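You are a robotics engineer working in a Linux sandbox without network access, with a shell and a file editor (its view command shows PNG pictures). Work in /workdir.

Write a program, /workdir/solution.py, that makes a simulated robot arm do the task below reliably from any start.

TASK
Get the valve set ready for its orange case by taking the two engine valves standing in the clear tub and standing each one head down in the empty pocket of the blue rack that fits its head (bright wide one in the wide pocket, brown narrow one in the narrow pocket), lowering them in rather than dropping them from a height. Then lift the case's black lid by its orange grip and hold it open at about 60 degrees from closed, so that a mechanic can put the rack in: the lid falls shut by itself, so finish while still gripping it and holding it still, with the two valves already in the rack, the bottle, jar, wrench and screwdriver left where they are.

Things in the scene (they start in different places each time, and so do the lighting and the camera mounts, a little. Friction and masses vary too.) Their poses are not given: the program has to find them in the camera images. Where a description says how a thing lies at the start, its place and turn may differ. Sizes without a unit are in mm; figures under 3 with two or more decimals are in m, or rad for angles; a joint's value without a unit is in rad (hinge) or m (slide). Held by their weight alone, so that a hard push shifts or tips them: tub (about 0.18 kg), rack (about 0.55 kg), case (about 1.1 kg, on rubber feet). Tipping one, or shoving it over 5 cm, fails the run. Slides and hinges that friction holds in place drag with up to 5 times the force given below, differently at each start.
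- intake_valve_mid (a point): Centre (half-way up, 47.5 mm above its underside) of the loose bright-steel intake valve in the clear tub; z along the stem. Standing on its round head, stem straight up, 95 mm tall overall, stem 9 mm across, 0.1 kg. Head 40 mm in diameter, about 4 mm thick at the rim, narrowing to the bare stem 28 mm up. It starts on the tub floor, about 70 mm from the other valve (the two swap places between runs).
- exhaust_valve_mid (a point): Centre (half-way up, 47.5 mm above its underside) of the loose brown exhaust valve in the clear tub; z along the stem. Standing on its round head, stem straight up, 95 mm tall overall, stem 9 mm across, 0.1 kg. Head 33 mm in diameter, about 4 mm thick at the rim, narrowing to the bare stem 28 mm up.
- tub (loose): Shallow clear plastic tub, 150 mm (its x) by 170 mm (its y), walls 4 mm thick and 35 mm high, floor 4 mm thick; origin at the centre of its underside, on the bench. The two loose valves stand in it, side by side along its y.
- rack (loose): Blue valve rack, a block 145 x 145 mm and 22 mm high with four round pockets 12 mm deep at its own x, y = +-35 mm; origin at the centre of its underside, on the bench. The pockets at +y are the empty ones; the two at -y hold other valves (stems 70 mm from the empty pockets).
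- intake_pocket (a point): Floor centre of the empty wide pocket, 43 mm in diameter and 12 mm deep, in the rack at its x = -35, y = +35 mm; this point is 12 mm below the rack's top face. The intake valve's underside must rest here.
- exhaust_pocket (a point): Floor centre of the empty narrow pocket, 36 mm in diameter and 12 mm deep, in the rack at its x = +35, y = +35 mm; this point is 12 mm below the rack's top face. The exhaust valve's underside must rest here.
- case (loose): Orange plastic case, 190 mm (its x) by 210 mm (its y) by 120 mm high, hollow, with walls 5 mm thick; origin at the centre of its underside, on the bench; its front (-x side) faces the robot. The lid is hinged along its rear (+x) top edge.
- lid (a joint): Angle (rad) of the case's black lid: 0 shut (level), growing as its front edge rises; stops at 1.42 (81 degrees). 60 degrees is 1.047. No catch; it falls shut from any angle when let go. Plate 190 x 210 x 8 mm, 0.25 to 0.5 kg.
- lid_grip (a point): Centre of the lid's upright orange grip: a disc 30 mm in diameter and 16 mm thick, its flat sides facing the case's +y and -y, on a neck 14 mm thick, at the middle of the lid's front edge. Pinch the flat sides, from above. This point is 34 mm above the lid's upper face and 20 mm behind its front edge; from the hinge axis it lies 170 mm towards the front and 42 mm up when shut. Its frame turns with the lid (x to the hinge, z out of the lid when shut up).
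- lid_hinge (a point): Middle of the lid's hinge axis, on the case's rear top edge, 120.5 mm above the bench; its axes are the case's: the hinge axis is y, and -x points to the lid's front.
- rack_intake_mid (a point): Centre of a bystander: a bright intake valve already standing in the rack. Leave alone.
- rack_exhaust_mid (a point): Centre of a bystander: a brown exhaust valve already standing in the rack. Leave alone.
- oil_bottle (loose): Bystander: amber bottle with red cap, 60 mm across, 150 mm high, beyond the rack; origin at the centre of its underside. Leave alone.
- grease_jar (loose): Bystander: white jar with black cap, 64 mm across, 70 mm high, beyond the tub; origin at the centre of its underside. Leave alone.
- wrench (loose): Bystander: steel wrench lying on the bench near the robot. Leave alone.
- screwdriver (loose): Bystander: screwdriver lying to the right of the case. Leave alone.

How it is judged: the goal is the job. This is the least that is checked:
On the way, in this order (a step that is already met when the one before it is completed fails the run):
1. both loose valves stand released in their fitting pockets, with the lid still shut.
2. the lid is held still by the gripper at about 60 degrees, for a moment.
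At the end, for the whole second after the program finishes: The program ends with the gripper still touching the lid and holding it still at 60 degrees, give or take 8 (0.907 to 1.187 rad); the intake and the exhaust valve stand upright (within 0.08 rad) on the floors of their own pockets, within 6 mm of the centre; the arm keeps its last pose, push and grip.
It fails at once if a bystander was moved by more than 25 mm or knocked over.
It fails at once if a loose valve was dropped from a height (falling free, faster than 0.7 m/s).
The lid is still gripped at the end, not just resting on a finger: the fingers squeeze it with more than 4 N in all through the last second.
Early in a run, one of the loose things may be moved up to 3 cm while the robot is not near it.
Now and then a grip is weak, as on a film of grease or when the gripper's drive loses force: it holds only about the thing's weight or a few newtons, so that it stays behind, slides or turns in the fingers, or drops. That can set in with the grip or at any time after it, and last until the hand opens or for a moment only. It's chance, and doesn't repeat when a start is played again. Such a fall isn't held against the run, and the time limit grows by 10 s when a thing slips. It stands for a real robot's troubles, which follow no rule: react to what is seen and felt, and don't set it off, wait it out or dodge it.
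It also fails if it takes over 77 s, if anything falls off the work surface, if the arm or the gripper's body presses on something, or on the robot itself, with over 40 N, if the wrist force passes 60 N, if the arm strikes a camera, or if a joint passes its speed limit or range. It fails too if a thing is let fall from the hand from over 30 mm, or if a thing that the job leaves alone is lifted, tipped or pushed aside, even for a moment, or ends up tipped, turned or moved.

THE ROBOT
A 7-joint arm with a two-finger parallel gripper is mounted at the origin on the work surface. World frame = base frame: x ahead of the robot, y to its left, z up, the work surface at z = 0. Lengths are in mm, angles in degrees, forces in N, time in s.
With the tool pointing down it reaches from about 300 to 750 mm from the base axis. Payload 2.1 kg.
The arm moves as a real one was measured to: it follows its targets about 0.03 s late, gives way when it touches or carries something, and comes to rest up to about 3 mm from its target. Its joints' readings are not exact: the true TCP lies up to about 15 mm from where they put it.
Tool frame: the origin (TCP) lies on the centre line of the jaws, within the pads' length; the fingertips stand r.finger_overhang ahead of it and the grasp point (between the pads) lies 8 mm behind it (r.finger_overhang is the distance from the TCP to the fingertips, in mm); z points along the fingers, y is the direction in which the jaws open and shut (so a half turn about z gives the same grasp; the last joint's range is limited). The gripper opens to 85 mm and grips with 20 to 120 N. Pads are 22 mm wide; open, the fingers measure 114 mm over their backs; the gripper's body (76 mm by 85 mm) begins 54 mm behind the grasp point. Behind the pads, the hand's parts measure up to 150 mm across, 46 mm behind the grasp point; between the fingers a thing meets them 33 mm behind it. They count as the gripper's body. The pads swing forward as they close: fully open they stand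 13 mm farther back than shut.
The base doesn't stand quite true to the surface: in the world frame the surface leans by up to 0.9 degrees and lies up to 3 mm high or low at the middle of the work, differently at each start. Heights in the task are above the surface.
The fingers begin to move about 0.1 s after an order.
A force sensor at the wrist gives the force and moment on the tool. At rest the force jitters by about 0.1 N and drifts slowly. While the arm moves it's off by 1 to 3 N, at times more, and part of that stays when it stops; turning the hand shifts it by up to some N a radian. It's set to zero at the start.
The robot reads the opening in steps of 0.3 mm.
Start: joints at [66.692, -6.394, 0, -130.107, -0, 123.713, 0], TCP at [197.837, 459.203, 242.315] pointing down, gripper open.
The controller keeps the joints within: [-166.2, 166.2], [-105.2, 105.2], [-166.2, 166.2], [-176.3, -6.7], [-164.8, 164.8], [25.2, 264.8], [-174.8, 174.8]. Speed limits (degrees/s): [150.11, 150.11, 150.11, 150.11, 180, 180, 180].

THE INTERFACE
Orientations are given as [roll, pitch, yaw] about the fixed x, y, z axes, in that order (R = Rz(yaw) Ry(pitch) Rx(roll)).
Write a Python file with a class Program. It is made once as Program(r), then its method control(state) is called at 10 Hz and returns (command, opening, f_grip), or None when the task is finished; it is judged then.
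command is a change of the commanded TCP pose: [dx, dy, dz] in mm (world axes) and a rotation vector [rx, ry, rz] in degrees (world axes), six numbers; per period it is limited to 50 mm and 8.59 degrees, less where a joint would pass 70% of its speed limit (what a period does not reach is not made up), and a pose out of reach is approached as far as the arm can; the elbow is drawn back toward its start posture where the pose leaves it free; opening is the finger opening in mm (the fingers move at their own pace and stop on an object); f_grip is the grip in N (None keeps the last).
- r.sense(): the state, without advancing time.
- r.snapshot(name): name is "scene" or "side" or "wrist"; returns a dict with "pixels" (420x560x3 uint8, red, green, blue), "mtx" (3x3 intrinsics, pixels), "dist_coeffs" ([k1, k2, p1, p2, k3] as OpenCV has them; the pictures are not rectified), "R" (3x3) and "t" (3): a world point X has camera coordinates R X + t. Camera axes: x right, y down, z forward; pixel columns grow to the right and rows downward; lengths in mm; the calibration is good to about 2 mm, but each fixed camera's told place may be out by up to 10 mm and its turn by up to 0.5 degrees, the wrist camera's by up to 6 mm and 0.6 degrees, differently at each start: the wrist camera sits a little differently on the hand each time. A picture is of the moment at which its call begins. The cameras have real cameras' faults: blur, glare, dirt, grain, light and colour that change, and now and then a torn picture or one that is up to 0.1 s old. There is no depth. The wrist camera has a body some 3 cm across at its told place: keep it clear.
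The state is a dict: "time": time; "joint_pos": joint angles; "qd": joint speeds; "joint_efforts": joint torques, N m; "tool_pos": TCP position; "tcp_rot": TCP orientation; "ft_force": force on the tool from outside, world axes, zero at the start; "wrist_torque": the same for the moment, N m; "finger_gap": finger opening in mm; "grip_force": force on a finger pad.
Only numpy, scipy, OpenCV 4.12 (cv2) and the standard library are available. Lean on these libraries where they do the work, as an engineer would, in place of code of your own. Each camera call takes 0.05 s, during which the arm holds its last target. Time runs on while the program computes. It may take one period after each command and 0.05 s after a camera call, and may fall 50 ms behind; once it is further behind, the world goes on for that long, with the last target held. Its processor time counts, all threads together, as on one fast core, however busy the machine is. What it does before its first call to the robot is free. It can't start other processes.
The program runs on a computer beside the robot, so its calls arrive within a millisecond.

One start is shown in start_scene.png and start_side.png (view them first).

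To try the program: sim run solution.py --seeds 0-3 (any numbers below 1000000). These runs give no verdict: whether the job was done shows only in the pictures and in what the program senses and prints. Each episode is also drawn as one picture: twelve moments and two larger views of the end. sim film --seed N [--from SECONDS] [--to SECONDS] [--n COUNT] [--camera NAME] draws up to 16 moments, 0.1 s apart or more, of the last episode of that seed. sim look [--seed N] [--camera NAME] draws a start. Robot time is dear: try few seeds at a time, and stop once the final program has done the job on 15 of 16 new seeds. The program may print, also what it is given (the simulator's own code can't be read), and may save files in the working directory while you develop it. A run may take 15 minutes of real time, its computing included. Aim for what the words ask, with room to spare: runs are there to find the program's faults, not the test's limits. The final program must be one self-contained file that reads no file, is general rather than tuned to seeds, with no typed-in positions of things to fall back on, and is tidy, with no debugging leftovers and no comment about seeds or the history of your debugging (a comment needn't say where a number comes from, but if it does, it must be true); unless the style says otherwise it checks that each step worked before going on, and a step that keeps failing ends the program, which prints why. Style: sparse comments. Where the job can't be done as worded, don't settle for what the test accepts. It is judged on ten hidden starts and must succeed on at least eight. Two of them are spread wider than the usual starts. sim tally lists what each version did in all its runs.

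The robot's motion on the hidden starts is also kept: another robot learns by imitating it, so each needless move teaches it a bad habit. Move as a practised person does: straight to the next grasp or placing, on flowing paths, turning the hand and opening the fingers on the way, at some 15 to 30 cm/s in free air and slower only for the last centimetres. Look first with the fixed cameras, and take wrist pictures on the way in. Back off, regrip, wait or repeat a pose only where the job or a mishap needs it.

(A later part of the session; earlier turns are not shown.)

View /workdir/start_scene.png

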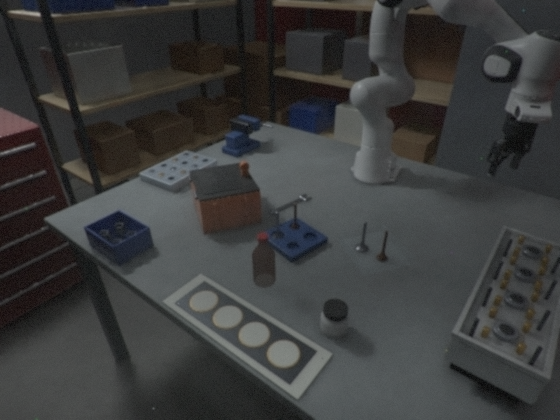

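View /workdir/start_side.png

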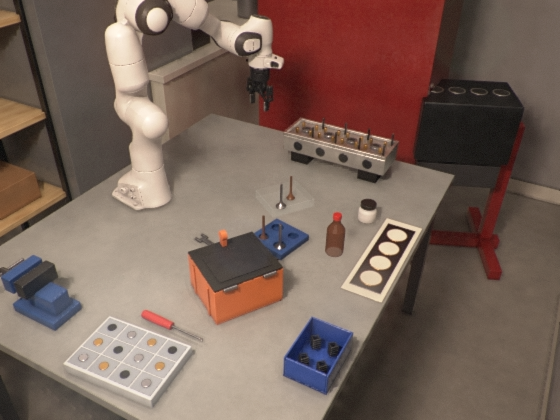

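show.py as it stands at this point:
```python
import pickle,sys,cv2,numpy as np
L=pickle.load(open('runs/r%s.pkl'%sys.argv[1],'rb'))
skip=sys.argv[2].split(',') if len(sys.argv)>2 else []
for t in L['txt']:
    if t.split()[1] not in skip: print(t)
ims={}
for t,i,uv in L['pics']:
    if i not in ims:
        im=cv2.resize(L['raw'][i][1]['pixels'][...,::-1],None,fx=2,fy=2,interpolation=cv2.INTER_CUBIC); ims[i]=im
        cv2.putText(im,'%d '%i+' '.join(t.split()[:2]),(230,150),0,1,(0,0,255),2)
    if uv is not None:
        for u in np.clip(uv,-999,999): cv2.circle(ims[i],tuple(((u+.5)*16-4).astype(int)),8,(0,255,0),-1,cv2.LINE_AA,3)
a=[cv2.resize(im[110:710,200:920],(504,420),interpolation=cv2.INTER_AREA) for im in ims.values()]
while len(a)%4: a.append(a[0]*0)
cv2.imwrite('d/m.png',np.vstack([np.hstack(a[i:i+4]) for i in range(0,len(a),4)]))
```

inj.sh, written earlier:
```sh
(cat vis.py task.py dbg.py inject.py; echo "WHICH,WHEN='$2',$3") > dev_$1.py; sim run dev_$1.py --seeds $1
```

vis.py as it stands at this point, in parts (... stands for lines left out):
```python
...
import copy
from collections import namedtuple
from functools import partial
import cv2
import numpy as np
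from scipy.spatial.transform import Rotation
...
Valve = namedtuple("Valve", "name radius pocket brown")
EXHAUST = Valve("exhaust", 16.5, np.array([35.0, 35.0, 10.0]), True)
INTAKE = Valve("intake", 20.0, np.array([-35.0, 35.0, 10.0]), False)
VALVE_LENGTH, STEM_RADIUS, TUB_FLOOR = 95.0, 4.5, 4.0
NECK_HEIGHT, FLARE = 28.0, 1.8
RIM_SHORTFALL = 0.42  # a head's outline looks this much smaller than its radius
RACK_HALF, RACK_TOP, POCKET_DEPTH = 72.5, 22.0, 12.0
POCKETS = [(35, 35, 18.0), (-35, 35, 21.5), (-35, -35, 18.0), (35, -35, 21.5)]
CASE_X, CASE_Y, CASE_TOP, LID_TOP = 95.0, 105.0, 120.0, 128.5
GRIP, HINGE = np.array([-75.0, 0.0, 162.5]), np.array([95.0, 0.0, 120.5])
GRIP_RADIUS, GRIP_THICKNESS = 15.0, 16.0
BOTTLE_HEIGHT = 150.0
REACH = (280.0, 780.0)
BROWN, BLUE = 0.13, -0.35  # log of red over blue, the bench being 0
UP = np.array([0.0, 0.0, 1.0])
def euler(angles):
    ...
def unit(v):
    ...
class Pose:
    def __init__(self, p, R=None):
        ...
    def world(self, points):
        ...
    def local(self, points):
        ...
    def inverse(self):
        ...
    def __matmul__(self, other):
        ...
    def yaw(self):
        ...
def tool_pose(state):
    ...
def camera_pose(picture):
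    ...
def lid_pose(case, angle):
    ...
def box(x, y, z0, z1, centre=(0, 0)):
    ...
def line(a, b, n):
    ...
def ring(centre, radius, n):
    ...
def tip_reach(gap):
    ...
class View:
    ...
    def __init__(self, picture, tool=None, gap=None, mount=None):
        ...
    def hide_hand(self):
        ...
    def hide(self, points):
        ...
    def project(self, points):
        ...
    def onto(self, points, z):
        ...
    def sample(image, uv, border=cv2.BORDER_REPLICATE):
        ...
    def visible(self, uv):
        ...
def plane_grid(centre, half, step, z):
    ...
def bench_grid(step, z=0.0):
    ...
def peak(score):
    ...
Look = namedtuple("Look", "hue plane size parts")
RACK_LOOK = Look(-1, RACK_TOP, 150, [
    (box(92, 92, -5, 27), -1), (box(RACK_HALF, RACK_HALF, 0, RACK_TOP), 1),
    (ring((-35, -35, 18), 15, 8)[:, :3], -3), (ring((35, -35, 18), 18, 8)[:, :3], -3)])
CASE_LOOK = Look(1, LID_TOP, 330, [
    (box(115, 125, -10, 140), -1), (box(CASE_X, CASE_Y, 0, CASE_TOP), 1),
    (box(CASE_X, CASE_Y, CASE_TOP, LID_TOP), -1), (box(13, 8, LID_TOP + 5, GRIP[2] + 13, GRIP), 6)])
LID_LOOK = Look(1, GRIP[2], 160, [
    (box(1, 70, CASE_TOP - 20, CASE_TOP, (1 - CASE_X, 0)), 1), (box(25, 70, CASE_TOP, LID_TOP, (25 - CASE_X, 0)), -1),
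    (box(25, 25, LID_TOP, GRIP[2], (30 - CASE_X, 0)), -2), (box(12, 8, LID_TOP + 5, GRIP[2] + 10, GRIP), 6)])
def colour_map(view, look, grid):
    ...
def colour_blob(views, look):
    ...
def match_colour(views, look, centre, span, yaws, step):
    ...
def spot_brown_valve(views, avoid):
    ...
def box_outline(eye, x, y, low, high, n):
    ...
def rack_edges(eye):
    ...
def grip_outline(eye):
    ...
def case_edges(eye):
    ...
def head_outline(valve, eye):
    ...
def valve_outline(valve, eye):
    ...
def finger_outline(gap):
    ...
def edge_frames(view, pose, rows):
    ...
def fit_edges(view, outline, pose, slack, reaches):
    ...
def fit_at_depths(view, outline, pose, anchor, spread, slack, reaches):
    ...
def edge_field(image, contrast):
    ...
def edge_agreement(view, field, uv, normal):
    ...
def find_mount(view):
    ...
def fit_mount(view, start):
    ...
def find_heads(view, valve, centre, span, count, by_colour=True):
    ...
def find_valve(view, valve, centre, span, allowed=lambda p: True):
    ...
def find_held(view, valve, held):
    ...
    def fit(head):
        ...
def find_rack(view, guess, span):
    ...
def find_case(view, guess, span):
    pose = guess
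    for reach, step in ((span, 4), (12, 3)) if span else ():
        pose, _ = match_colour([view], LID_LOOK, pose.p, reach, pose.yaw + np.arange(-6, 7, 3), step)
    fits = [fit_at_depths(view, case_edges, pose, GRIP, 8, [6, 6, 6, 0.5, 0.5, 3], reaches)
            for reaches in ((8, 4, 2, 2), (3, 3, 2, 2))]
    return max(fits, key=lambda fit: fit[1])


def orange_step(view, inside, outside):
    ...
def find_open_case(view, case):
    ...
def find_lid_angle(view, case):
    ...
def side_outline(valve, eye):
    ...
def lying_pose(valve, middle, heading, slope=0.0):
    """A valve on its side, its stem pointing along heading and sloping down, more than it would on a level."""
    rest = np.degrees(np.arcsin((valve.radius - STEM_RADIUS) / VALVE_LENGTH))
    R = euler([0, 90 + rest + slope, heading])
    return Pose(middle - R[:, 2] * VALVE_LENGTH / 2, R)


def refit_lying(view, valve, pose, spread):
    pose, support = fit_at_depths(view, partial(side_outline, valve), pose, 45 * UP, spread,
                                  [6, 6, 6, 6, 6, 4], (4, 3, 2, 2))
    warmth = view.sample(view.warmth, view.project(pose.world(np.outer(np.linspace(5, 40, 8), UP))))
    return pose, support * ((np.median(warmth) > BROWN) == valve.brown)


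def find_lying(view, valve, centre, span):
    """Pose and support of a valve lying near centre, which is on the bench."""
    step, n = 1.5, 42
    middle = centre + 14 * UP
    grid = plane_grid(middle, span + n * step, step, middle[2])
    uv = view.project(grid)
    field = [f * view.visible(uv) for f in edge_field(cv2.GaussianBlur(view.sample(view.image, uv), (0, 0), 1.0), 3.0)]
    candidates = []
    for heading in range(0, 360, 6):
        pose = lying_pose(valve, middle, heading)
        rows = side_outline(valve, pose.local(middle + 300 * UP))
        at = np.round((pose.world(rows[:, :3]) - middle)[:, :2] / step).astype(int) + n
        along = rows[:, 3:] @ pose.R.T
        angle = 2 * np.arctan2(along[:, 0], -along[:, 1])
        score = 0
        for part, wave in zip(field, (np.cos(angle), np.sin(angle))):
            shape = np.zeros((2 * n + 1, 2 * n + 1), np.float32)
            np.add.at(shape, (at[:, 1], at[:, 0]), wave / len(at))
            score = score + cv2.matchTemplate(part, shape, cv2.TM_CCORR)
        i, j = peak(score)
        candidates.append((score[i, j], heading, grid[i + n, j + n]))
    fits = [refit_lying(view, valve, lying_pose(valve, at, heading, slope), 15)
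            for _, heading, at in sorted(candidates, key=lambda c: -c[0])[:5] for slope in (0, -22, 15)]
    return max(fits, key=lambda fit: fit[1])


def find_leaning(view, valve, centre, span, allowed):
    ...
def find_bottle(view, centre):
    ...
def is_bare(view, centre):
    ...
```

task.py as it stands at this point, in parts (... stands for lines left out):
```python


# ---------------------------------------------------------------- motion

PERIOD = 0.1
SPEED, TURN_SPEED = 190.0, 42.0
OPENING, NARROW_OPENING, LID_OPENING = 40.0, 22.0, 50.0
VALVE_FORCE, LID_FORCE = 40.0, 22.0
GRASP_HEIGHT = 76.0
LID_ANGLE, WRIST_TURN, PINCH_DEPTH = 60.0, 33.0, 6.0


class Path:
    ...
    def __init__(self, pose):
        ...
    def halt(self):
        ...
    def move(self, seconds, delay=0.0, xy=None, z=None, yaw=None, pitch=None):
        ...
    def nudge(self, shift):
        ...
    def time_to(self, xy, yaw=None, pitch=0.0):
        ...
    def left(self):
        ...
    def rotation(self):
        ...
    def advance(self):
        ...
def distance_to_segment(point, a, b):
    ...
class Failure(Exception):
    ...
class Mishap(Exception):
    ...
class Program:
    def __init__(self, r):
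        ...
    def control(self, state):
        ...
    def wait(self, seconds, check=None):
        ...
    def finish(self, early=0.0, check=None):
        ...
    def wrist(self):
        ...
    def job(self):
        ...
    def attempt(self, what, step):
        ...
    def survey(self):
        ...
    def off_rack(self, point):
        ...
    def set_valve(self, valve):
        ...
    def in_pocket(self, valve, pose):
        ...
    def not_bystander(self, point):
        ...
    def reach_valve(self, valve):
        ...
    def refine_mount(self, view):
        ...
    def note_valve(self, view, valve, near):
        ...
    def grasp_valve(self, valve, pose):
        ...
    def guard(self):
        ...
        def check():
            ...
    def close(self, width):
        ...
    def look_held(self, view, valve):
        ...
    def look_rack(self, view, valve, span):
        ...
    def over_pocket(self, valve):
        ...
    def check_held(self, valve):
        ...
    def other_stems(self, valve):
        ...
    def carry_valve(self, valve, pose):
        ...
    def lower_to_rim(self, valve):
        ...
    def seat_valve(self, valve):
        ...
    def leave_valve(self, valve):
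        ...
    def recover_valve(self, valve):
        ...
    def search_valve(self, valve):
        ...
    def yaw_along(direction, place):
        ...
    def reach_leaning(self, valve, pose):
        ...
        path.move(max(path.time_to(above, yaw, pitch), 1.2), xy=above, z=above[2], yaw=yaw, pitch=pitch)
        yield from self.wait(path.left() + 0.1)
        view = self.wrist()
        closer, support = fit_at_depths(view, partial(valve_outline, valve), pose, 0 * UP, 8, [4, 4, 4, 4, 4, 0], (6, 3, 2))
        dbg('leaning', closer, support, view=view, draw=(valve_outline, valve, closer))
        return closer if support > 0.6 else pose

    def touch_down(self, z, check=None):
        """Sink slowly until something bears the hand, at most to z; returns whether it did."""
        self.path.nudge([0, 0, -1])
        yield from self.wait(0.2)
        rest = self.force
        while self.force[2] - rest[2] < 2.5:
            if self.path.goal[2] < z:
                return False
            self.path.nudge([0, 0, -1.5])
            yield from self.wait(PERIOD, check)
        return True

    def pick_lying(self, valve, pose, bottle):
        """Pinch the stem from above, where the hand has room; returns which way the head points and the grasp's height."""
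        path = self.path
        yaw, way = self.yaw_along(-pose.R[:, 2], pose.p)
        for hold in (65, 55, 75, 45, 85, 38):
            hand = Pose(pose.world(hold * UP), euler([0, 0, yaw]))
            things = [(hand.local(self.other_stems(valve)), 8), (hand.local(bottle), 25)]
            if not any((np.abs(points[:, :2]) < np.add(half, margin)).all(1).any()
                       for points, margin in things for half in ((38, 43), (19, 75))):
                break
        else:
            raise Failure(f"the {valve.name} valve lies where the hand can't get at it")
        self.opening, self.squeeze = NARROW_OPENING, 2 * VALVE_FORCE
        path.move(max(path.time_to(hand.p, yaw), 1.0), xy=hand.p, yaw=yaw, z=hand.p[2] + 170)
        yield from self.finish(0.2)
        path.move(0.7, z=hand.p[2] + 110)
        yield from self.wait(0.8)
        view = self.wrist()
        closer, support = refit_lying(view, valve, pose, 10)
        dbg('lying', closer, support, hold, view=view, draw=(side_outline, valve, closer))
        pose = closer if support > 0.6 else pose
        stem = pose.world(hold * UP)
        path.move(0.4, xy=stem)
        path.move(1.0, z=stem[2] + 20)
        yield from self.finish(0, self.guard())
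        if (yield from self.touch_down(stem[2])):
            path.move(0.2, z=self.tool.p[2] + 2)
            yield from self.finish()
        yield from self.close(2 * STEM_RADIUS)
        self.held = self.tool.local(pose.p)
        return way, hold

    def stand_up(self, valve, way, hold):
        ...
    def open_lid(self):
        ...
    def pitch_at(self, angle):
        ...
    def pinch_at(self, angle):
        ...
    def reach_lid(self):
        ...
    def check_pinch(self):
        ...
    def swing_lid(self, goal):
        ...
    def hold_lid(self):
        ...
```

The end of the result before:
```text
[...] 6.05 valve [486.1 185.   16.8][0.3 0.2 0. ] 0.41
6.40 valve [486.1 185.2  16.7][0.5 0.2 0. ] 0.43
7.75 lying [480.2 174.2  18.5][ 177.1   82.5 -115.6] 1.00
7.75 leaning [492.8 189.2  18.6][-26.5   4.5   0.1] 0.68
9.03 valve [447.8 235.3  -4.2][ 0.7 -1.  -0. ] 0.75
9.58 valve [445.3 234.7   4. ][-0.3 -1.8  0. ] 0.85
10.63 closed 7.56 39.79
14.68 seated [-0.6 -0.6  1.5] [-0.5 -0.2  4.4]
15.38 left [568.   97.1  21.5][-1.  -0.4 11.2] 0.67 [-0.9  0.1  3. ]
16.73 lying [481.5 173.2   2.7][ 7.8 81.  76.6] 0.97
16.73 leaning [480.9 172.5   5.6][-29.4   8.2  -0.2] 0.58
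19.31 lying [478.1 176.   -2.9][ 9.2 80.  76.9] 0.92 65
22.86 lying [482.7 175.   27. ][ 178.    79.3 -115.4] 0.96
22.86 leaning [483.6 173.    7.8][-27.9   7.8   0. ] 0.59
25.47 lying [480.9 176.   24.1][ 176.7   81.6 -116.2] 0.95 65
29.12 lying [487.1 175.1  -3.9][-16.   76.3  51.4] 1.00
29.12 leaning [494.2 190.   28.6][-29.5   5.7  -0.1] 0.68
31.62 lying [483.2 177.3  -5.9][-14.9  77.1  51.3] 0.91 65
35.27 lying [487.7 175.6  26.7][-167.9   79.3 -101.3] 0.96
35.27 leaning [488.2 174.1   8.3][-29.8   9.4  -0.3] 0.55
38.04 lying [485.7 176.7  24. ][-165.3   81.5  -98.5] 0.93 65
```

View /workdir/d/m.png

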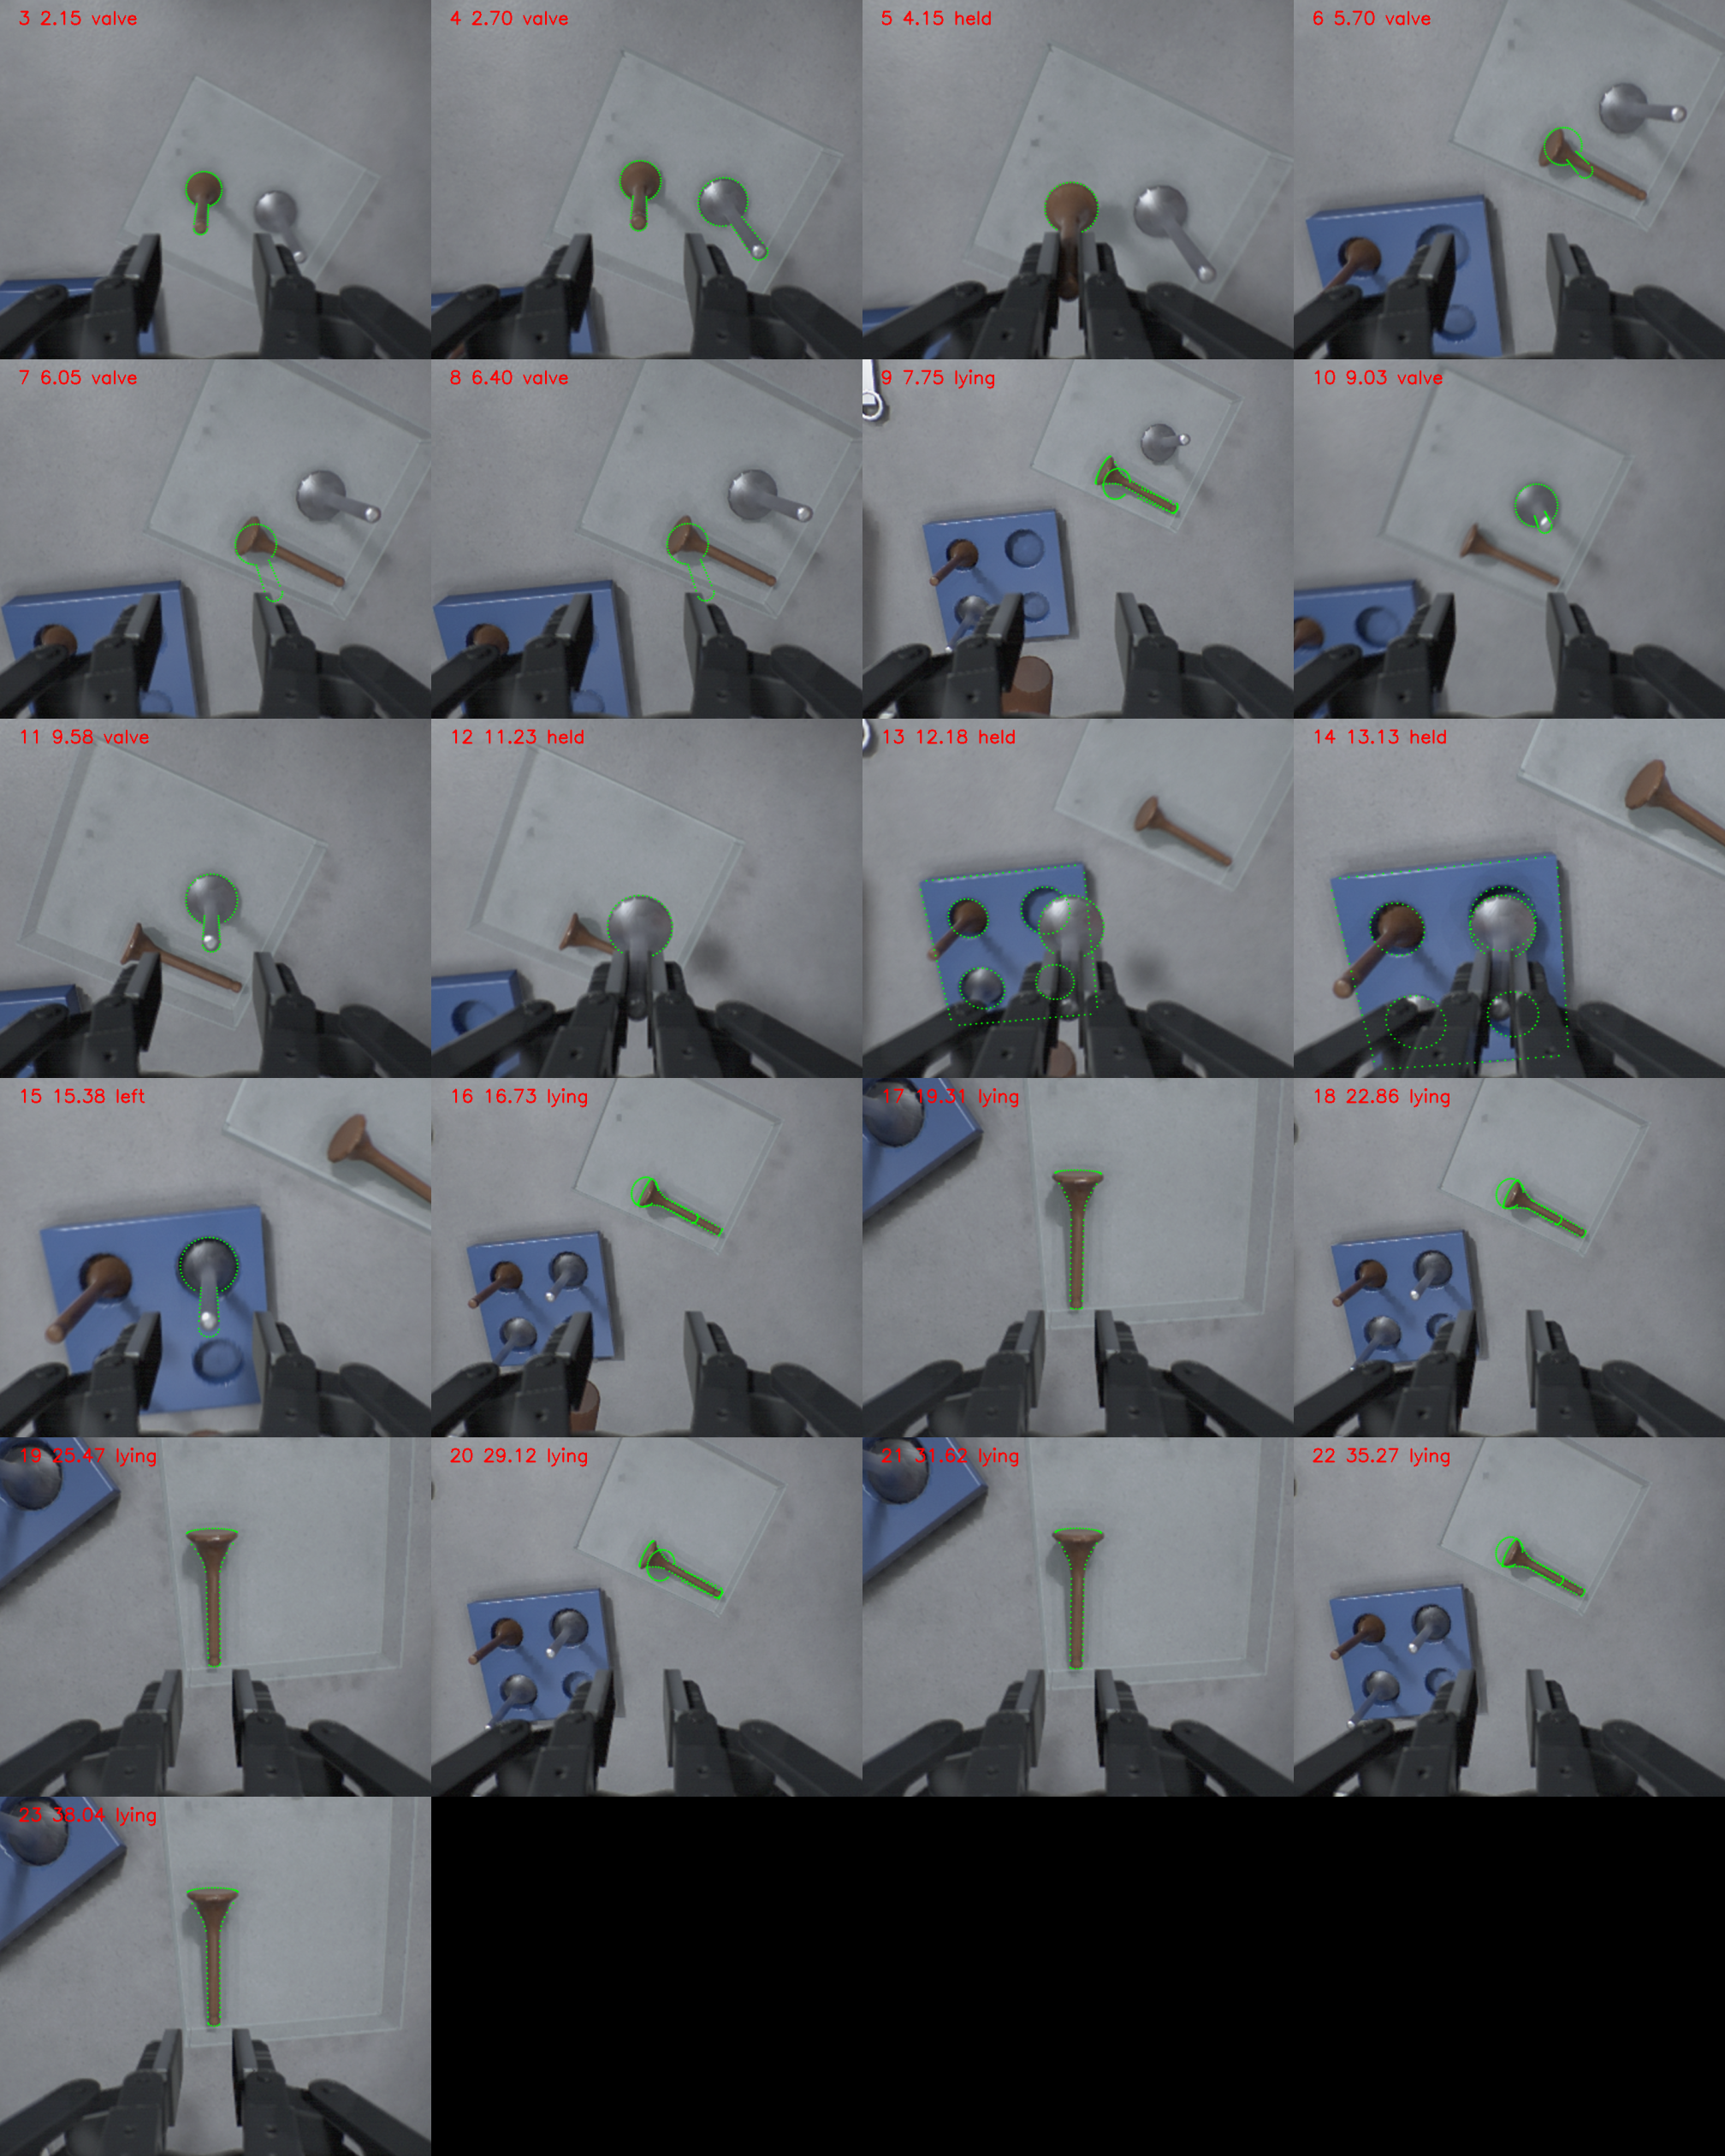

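```bash
cd /workdir; python3 - <<'E'
s=open('vis.py').read()
s=s.replace('''def refit_lying(view, valve, pose, spread):
    pose, support = fit_at_depths(view, partial(side_outline, valve), pose, 45 * UP, spread,
                                  [6, 6, 6, 6, 6, 4], (4, 3, 2, 2))
''','''def refit_lying(view, valve, pose, bench):
    """Fit a lying valve; a fit of the wrong colour, or one that sinks into the bench, counts for less."""
    pose, support = fit_at_depths(view, partial(side_outline, valve), pose, 45 * UP, 12,
                                  [5, 5, 5, 4, 4, 4], (4, 3, 2, 2))
    lowest = min(pose.p[2] - 0.95 * valve.radius, pose.world(VALVE_LENGTH * UP)[2] - STEM_RADIUS)
    support -= 0.02 * max(bench - 6 - lowest, 0)
''').replace("lying_pose(valve, at, heading, slope), 15)","lying_pose(valve, at, heading, slope), centre[2])")
s=s.replace("    return max(fits, key=lambda fit: fit[1])\n\n\ndef find_leaning","    return max(fits, key=lambda fit: fit[1] - 0.2 * abs(fit[0].R[2, 2] + 0.15))\n\n\ndef find_leaning")
open('vis.py','w').write(s)
s=open('task.py').read()
s=s.replace("refit_lying(view, valve, pose, 10)","refit_lying(view, valve, pose, self.rack.p[2])").replace("40.0, 22.0, 50.0","40.0, 16.0, 50.0").replace("(65, 55, 75, 45, 85, 38)","(50, 62, 40, 74, 85)")
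s=s.replace('''        path.move(1.0, z=stem[2] + 20)
        yield from self.finish(0, self.guard())
        if (yield from self.touch_down(stem[2])):
            path.move(0.2, z=self.tool.p[2] + 2)
            yield from self.finish()
''','''        path.move(0.8, z=max(stem[2] + 25, self.rack.p[2] + 55))
        yield from self.finish(0, self.guard())
        for _ in range(3):
            moment = np.array(self.state["wrist_torque"])
            if not (yield from self.touch_down(stem[2] - 2, firmly=6)):
                break
            side = np.sign((self.state["wrist_torque"] - moment) @ hand.R[:, 0])
            dbg('touched', self.tool.p - stem, self.force, self.state["wrist_torque"] - moment, side)
            path.move(0.2, z=self.tool.p[2] + 2)
            yield from self.finish()
            if self.tool.p[2] < stem[2] + 14:
                break
            path.move(0.2, xy=path.goal[:2] - 2.5 * side * hand.R[:2, 1])
            yield from self.wait(0.3)
''')
s=s.replace("def touch_down(self, z, check=None):","def touch_down(self, z, check=None, firmly=2.5):").replace("rest[2] < 2.5:","rest[2] < firmly:")
open('task.py','w').write(s)
E
sh inj.sh 20 exhaust 7; python3 show.py 17 seat,swing,mount,mount2,held,rack
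```

View /workdir/d/m.png

```text
seed 20: ran (55.1 s, 2.7 s of it while the program computed)
  peaks (forces smoothed over 0.04 s; joint_speed as a share of its limit): {'wrist_N': 8.13, 'joint_speed': 0.36}
  printed:
    Trouble setting the exhaust valve: it slipped out of the fingers
    Trouble setting the exhaust valve: no firm grip
    Trouble setting the exhaust valve: no firm grip
    Trouble setting the exhaust valve: no firm grip
    Trouble setting the exhaust valve: no firm grip
    Stopped: setting the exhaust valve failed four times
    log 17
seed 20 drawn, picture: /workdir/pics/film_25_20.png
1 run
0.00 survey [607.  61.   0.][0. 0. 5.] 0.49 [ 563. -233.    0.][ 0.  0. -5.] 0.79 [428. 156.   4.] 0.88
2.20 valve [435.3 167.3   2.1][-0.3 -1.6  0. ] 0.95
2.75 valve [433.9 167.    4.8][-0.4 -1.8  0. ] 0.99
2.75 other [444.  234.2   6.7][-0.4 -1.9  0. ] 0.90
3.80 closed 7.56 38.93
5.75 valve [476.1 192.1  -8.3][-0.2  0.4  0. ] 0.46
6.10 valve [480.4 186.5  16.8][ 0.1 -0.1 -0. ] 0.47
6.45 valve [480.3 186.5  14.7][0.3 0.1 0. ] 0.47
7.80 lying [474.3 175.5  19. ][-179.8   82.8 -114.1] 1.00
7.80 leaning [476.4 178.9  -4.8][-31.4  14.9   0.2] 0.73
8.95 valve [445.  233.3   9. ][ 0.5 -1.  -0. ] 0.75
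9.50 valve [445.2 234.6   5.1][-0.3 -1.8  0. ] 0.87
10.55 closed 7.56 39.71
14.50 seated [-0.1 -0.4  1.1] [-0.9  0.7  7.9]
15.20 left [568.5  97.1  19.7][-1.  -1.6 11.2] 0.78 [-0.3  0.1  1.4]
16.55 lying [474.5 175.6  25. ][-174.4   80.4 -108.5] 0.96
16.55 leaning [473.2 172.3  16. ][-29.8  10.2  -0.3] 0.57
19.11 lying [472.4 177.3  22.8][-173.5   81.8 -107.4] 0.94 50
23.26 touched [-0.3 -0.2  4.1] [-2.5 -1.   7.6] [-0.3  0.8 -0. ] 1.00
23.66 closed 5.60 78.45
26.26 lying [475.1 175.8  27.2][-178.5   79.6 -114.2] 0.95
26.26 leaning [487.  188.7   7.9][-34.8   9.2  -0.4] 0.78
28.87 lying [473.5 176.9  24.6][-177.7   81.2 -112.7] 0.93 50
33.02 touched [-0.5 -0.1  2.9] [-2.5 -1.4  8.7] [-0.5  0.6 -0. ] 1.00
33.42 closed 5.60 78.36
36.02 lying [476.9 175.   27.5][-177.4   80.  -114.3] 0.95
36.02 leaning [490.1 191.2   8.2][-10.   -3.3   0.1] 0.69
38.58 lying [475.2 176.2  24.4][-176.9   81.4 -113.3] 0.94 50
42.83 touched [-0.4  0.1  2.9] [-2.  -0.1  6.5] [-0.2  0.6 -0. ] 1.00
43.23 closed 5.60 78.35
45.83 lying [479.1 174.4  27.5][-176.6   79.7 -114.3] 0.95
45.83 leaning [482.4 178.    9.2][-30.6  12.   -0.5] 0.73
48.35 lying [477.4 175.5  24.8][-176.2   81.3 -113.4] 0.94 50
52.70 touched [-0.4  0.1  2.6] [-2.3 -0.6  8.1] [-0.2  0.6 -0. ] 1.00
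53.10 closed 5.60 78.32
```

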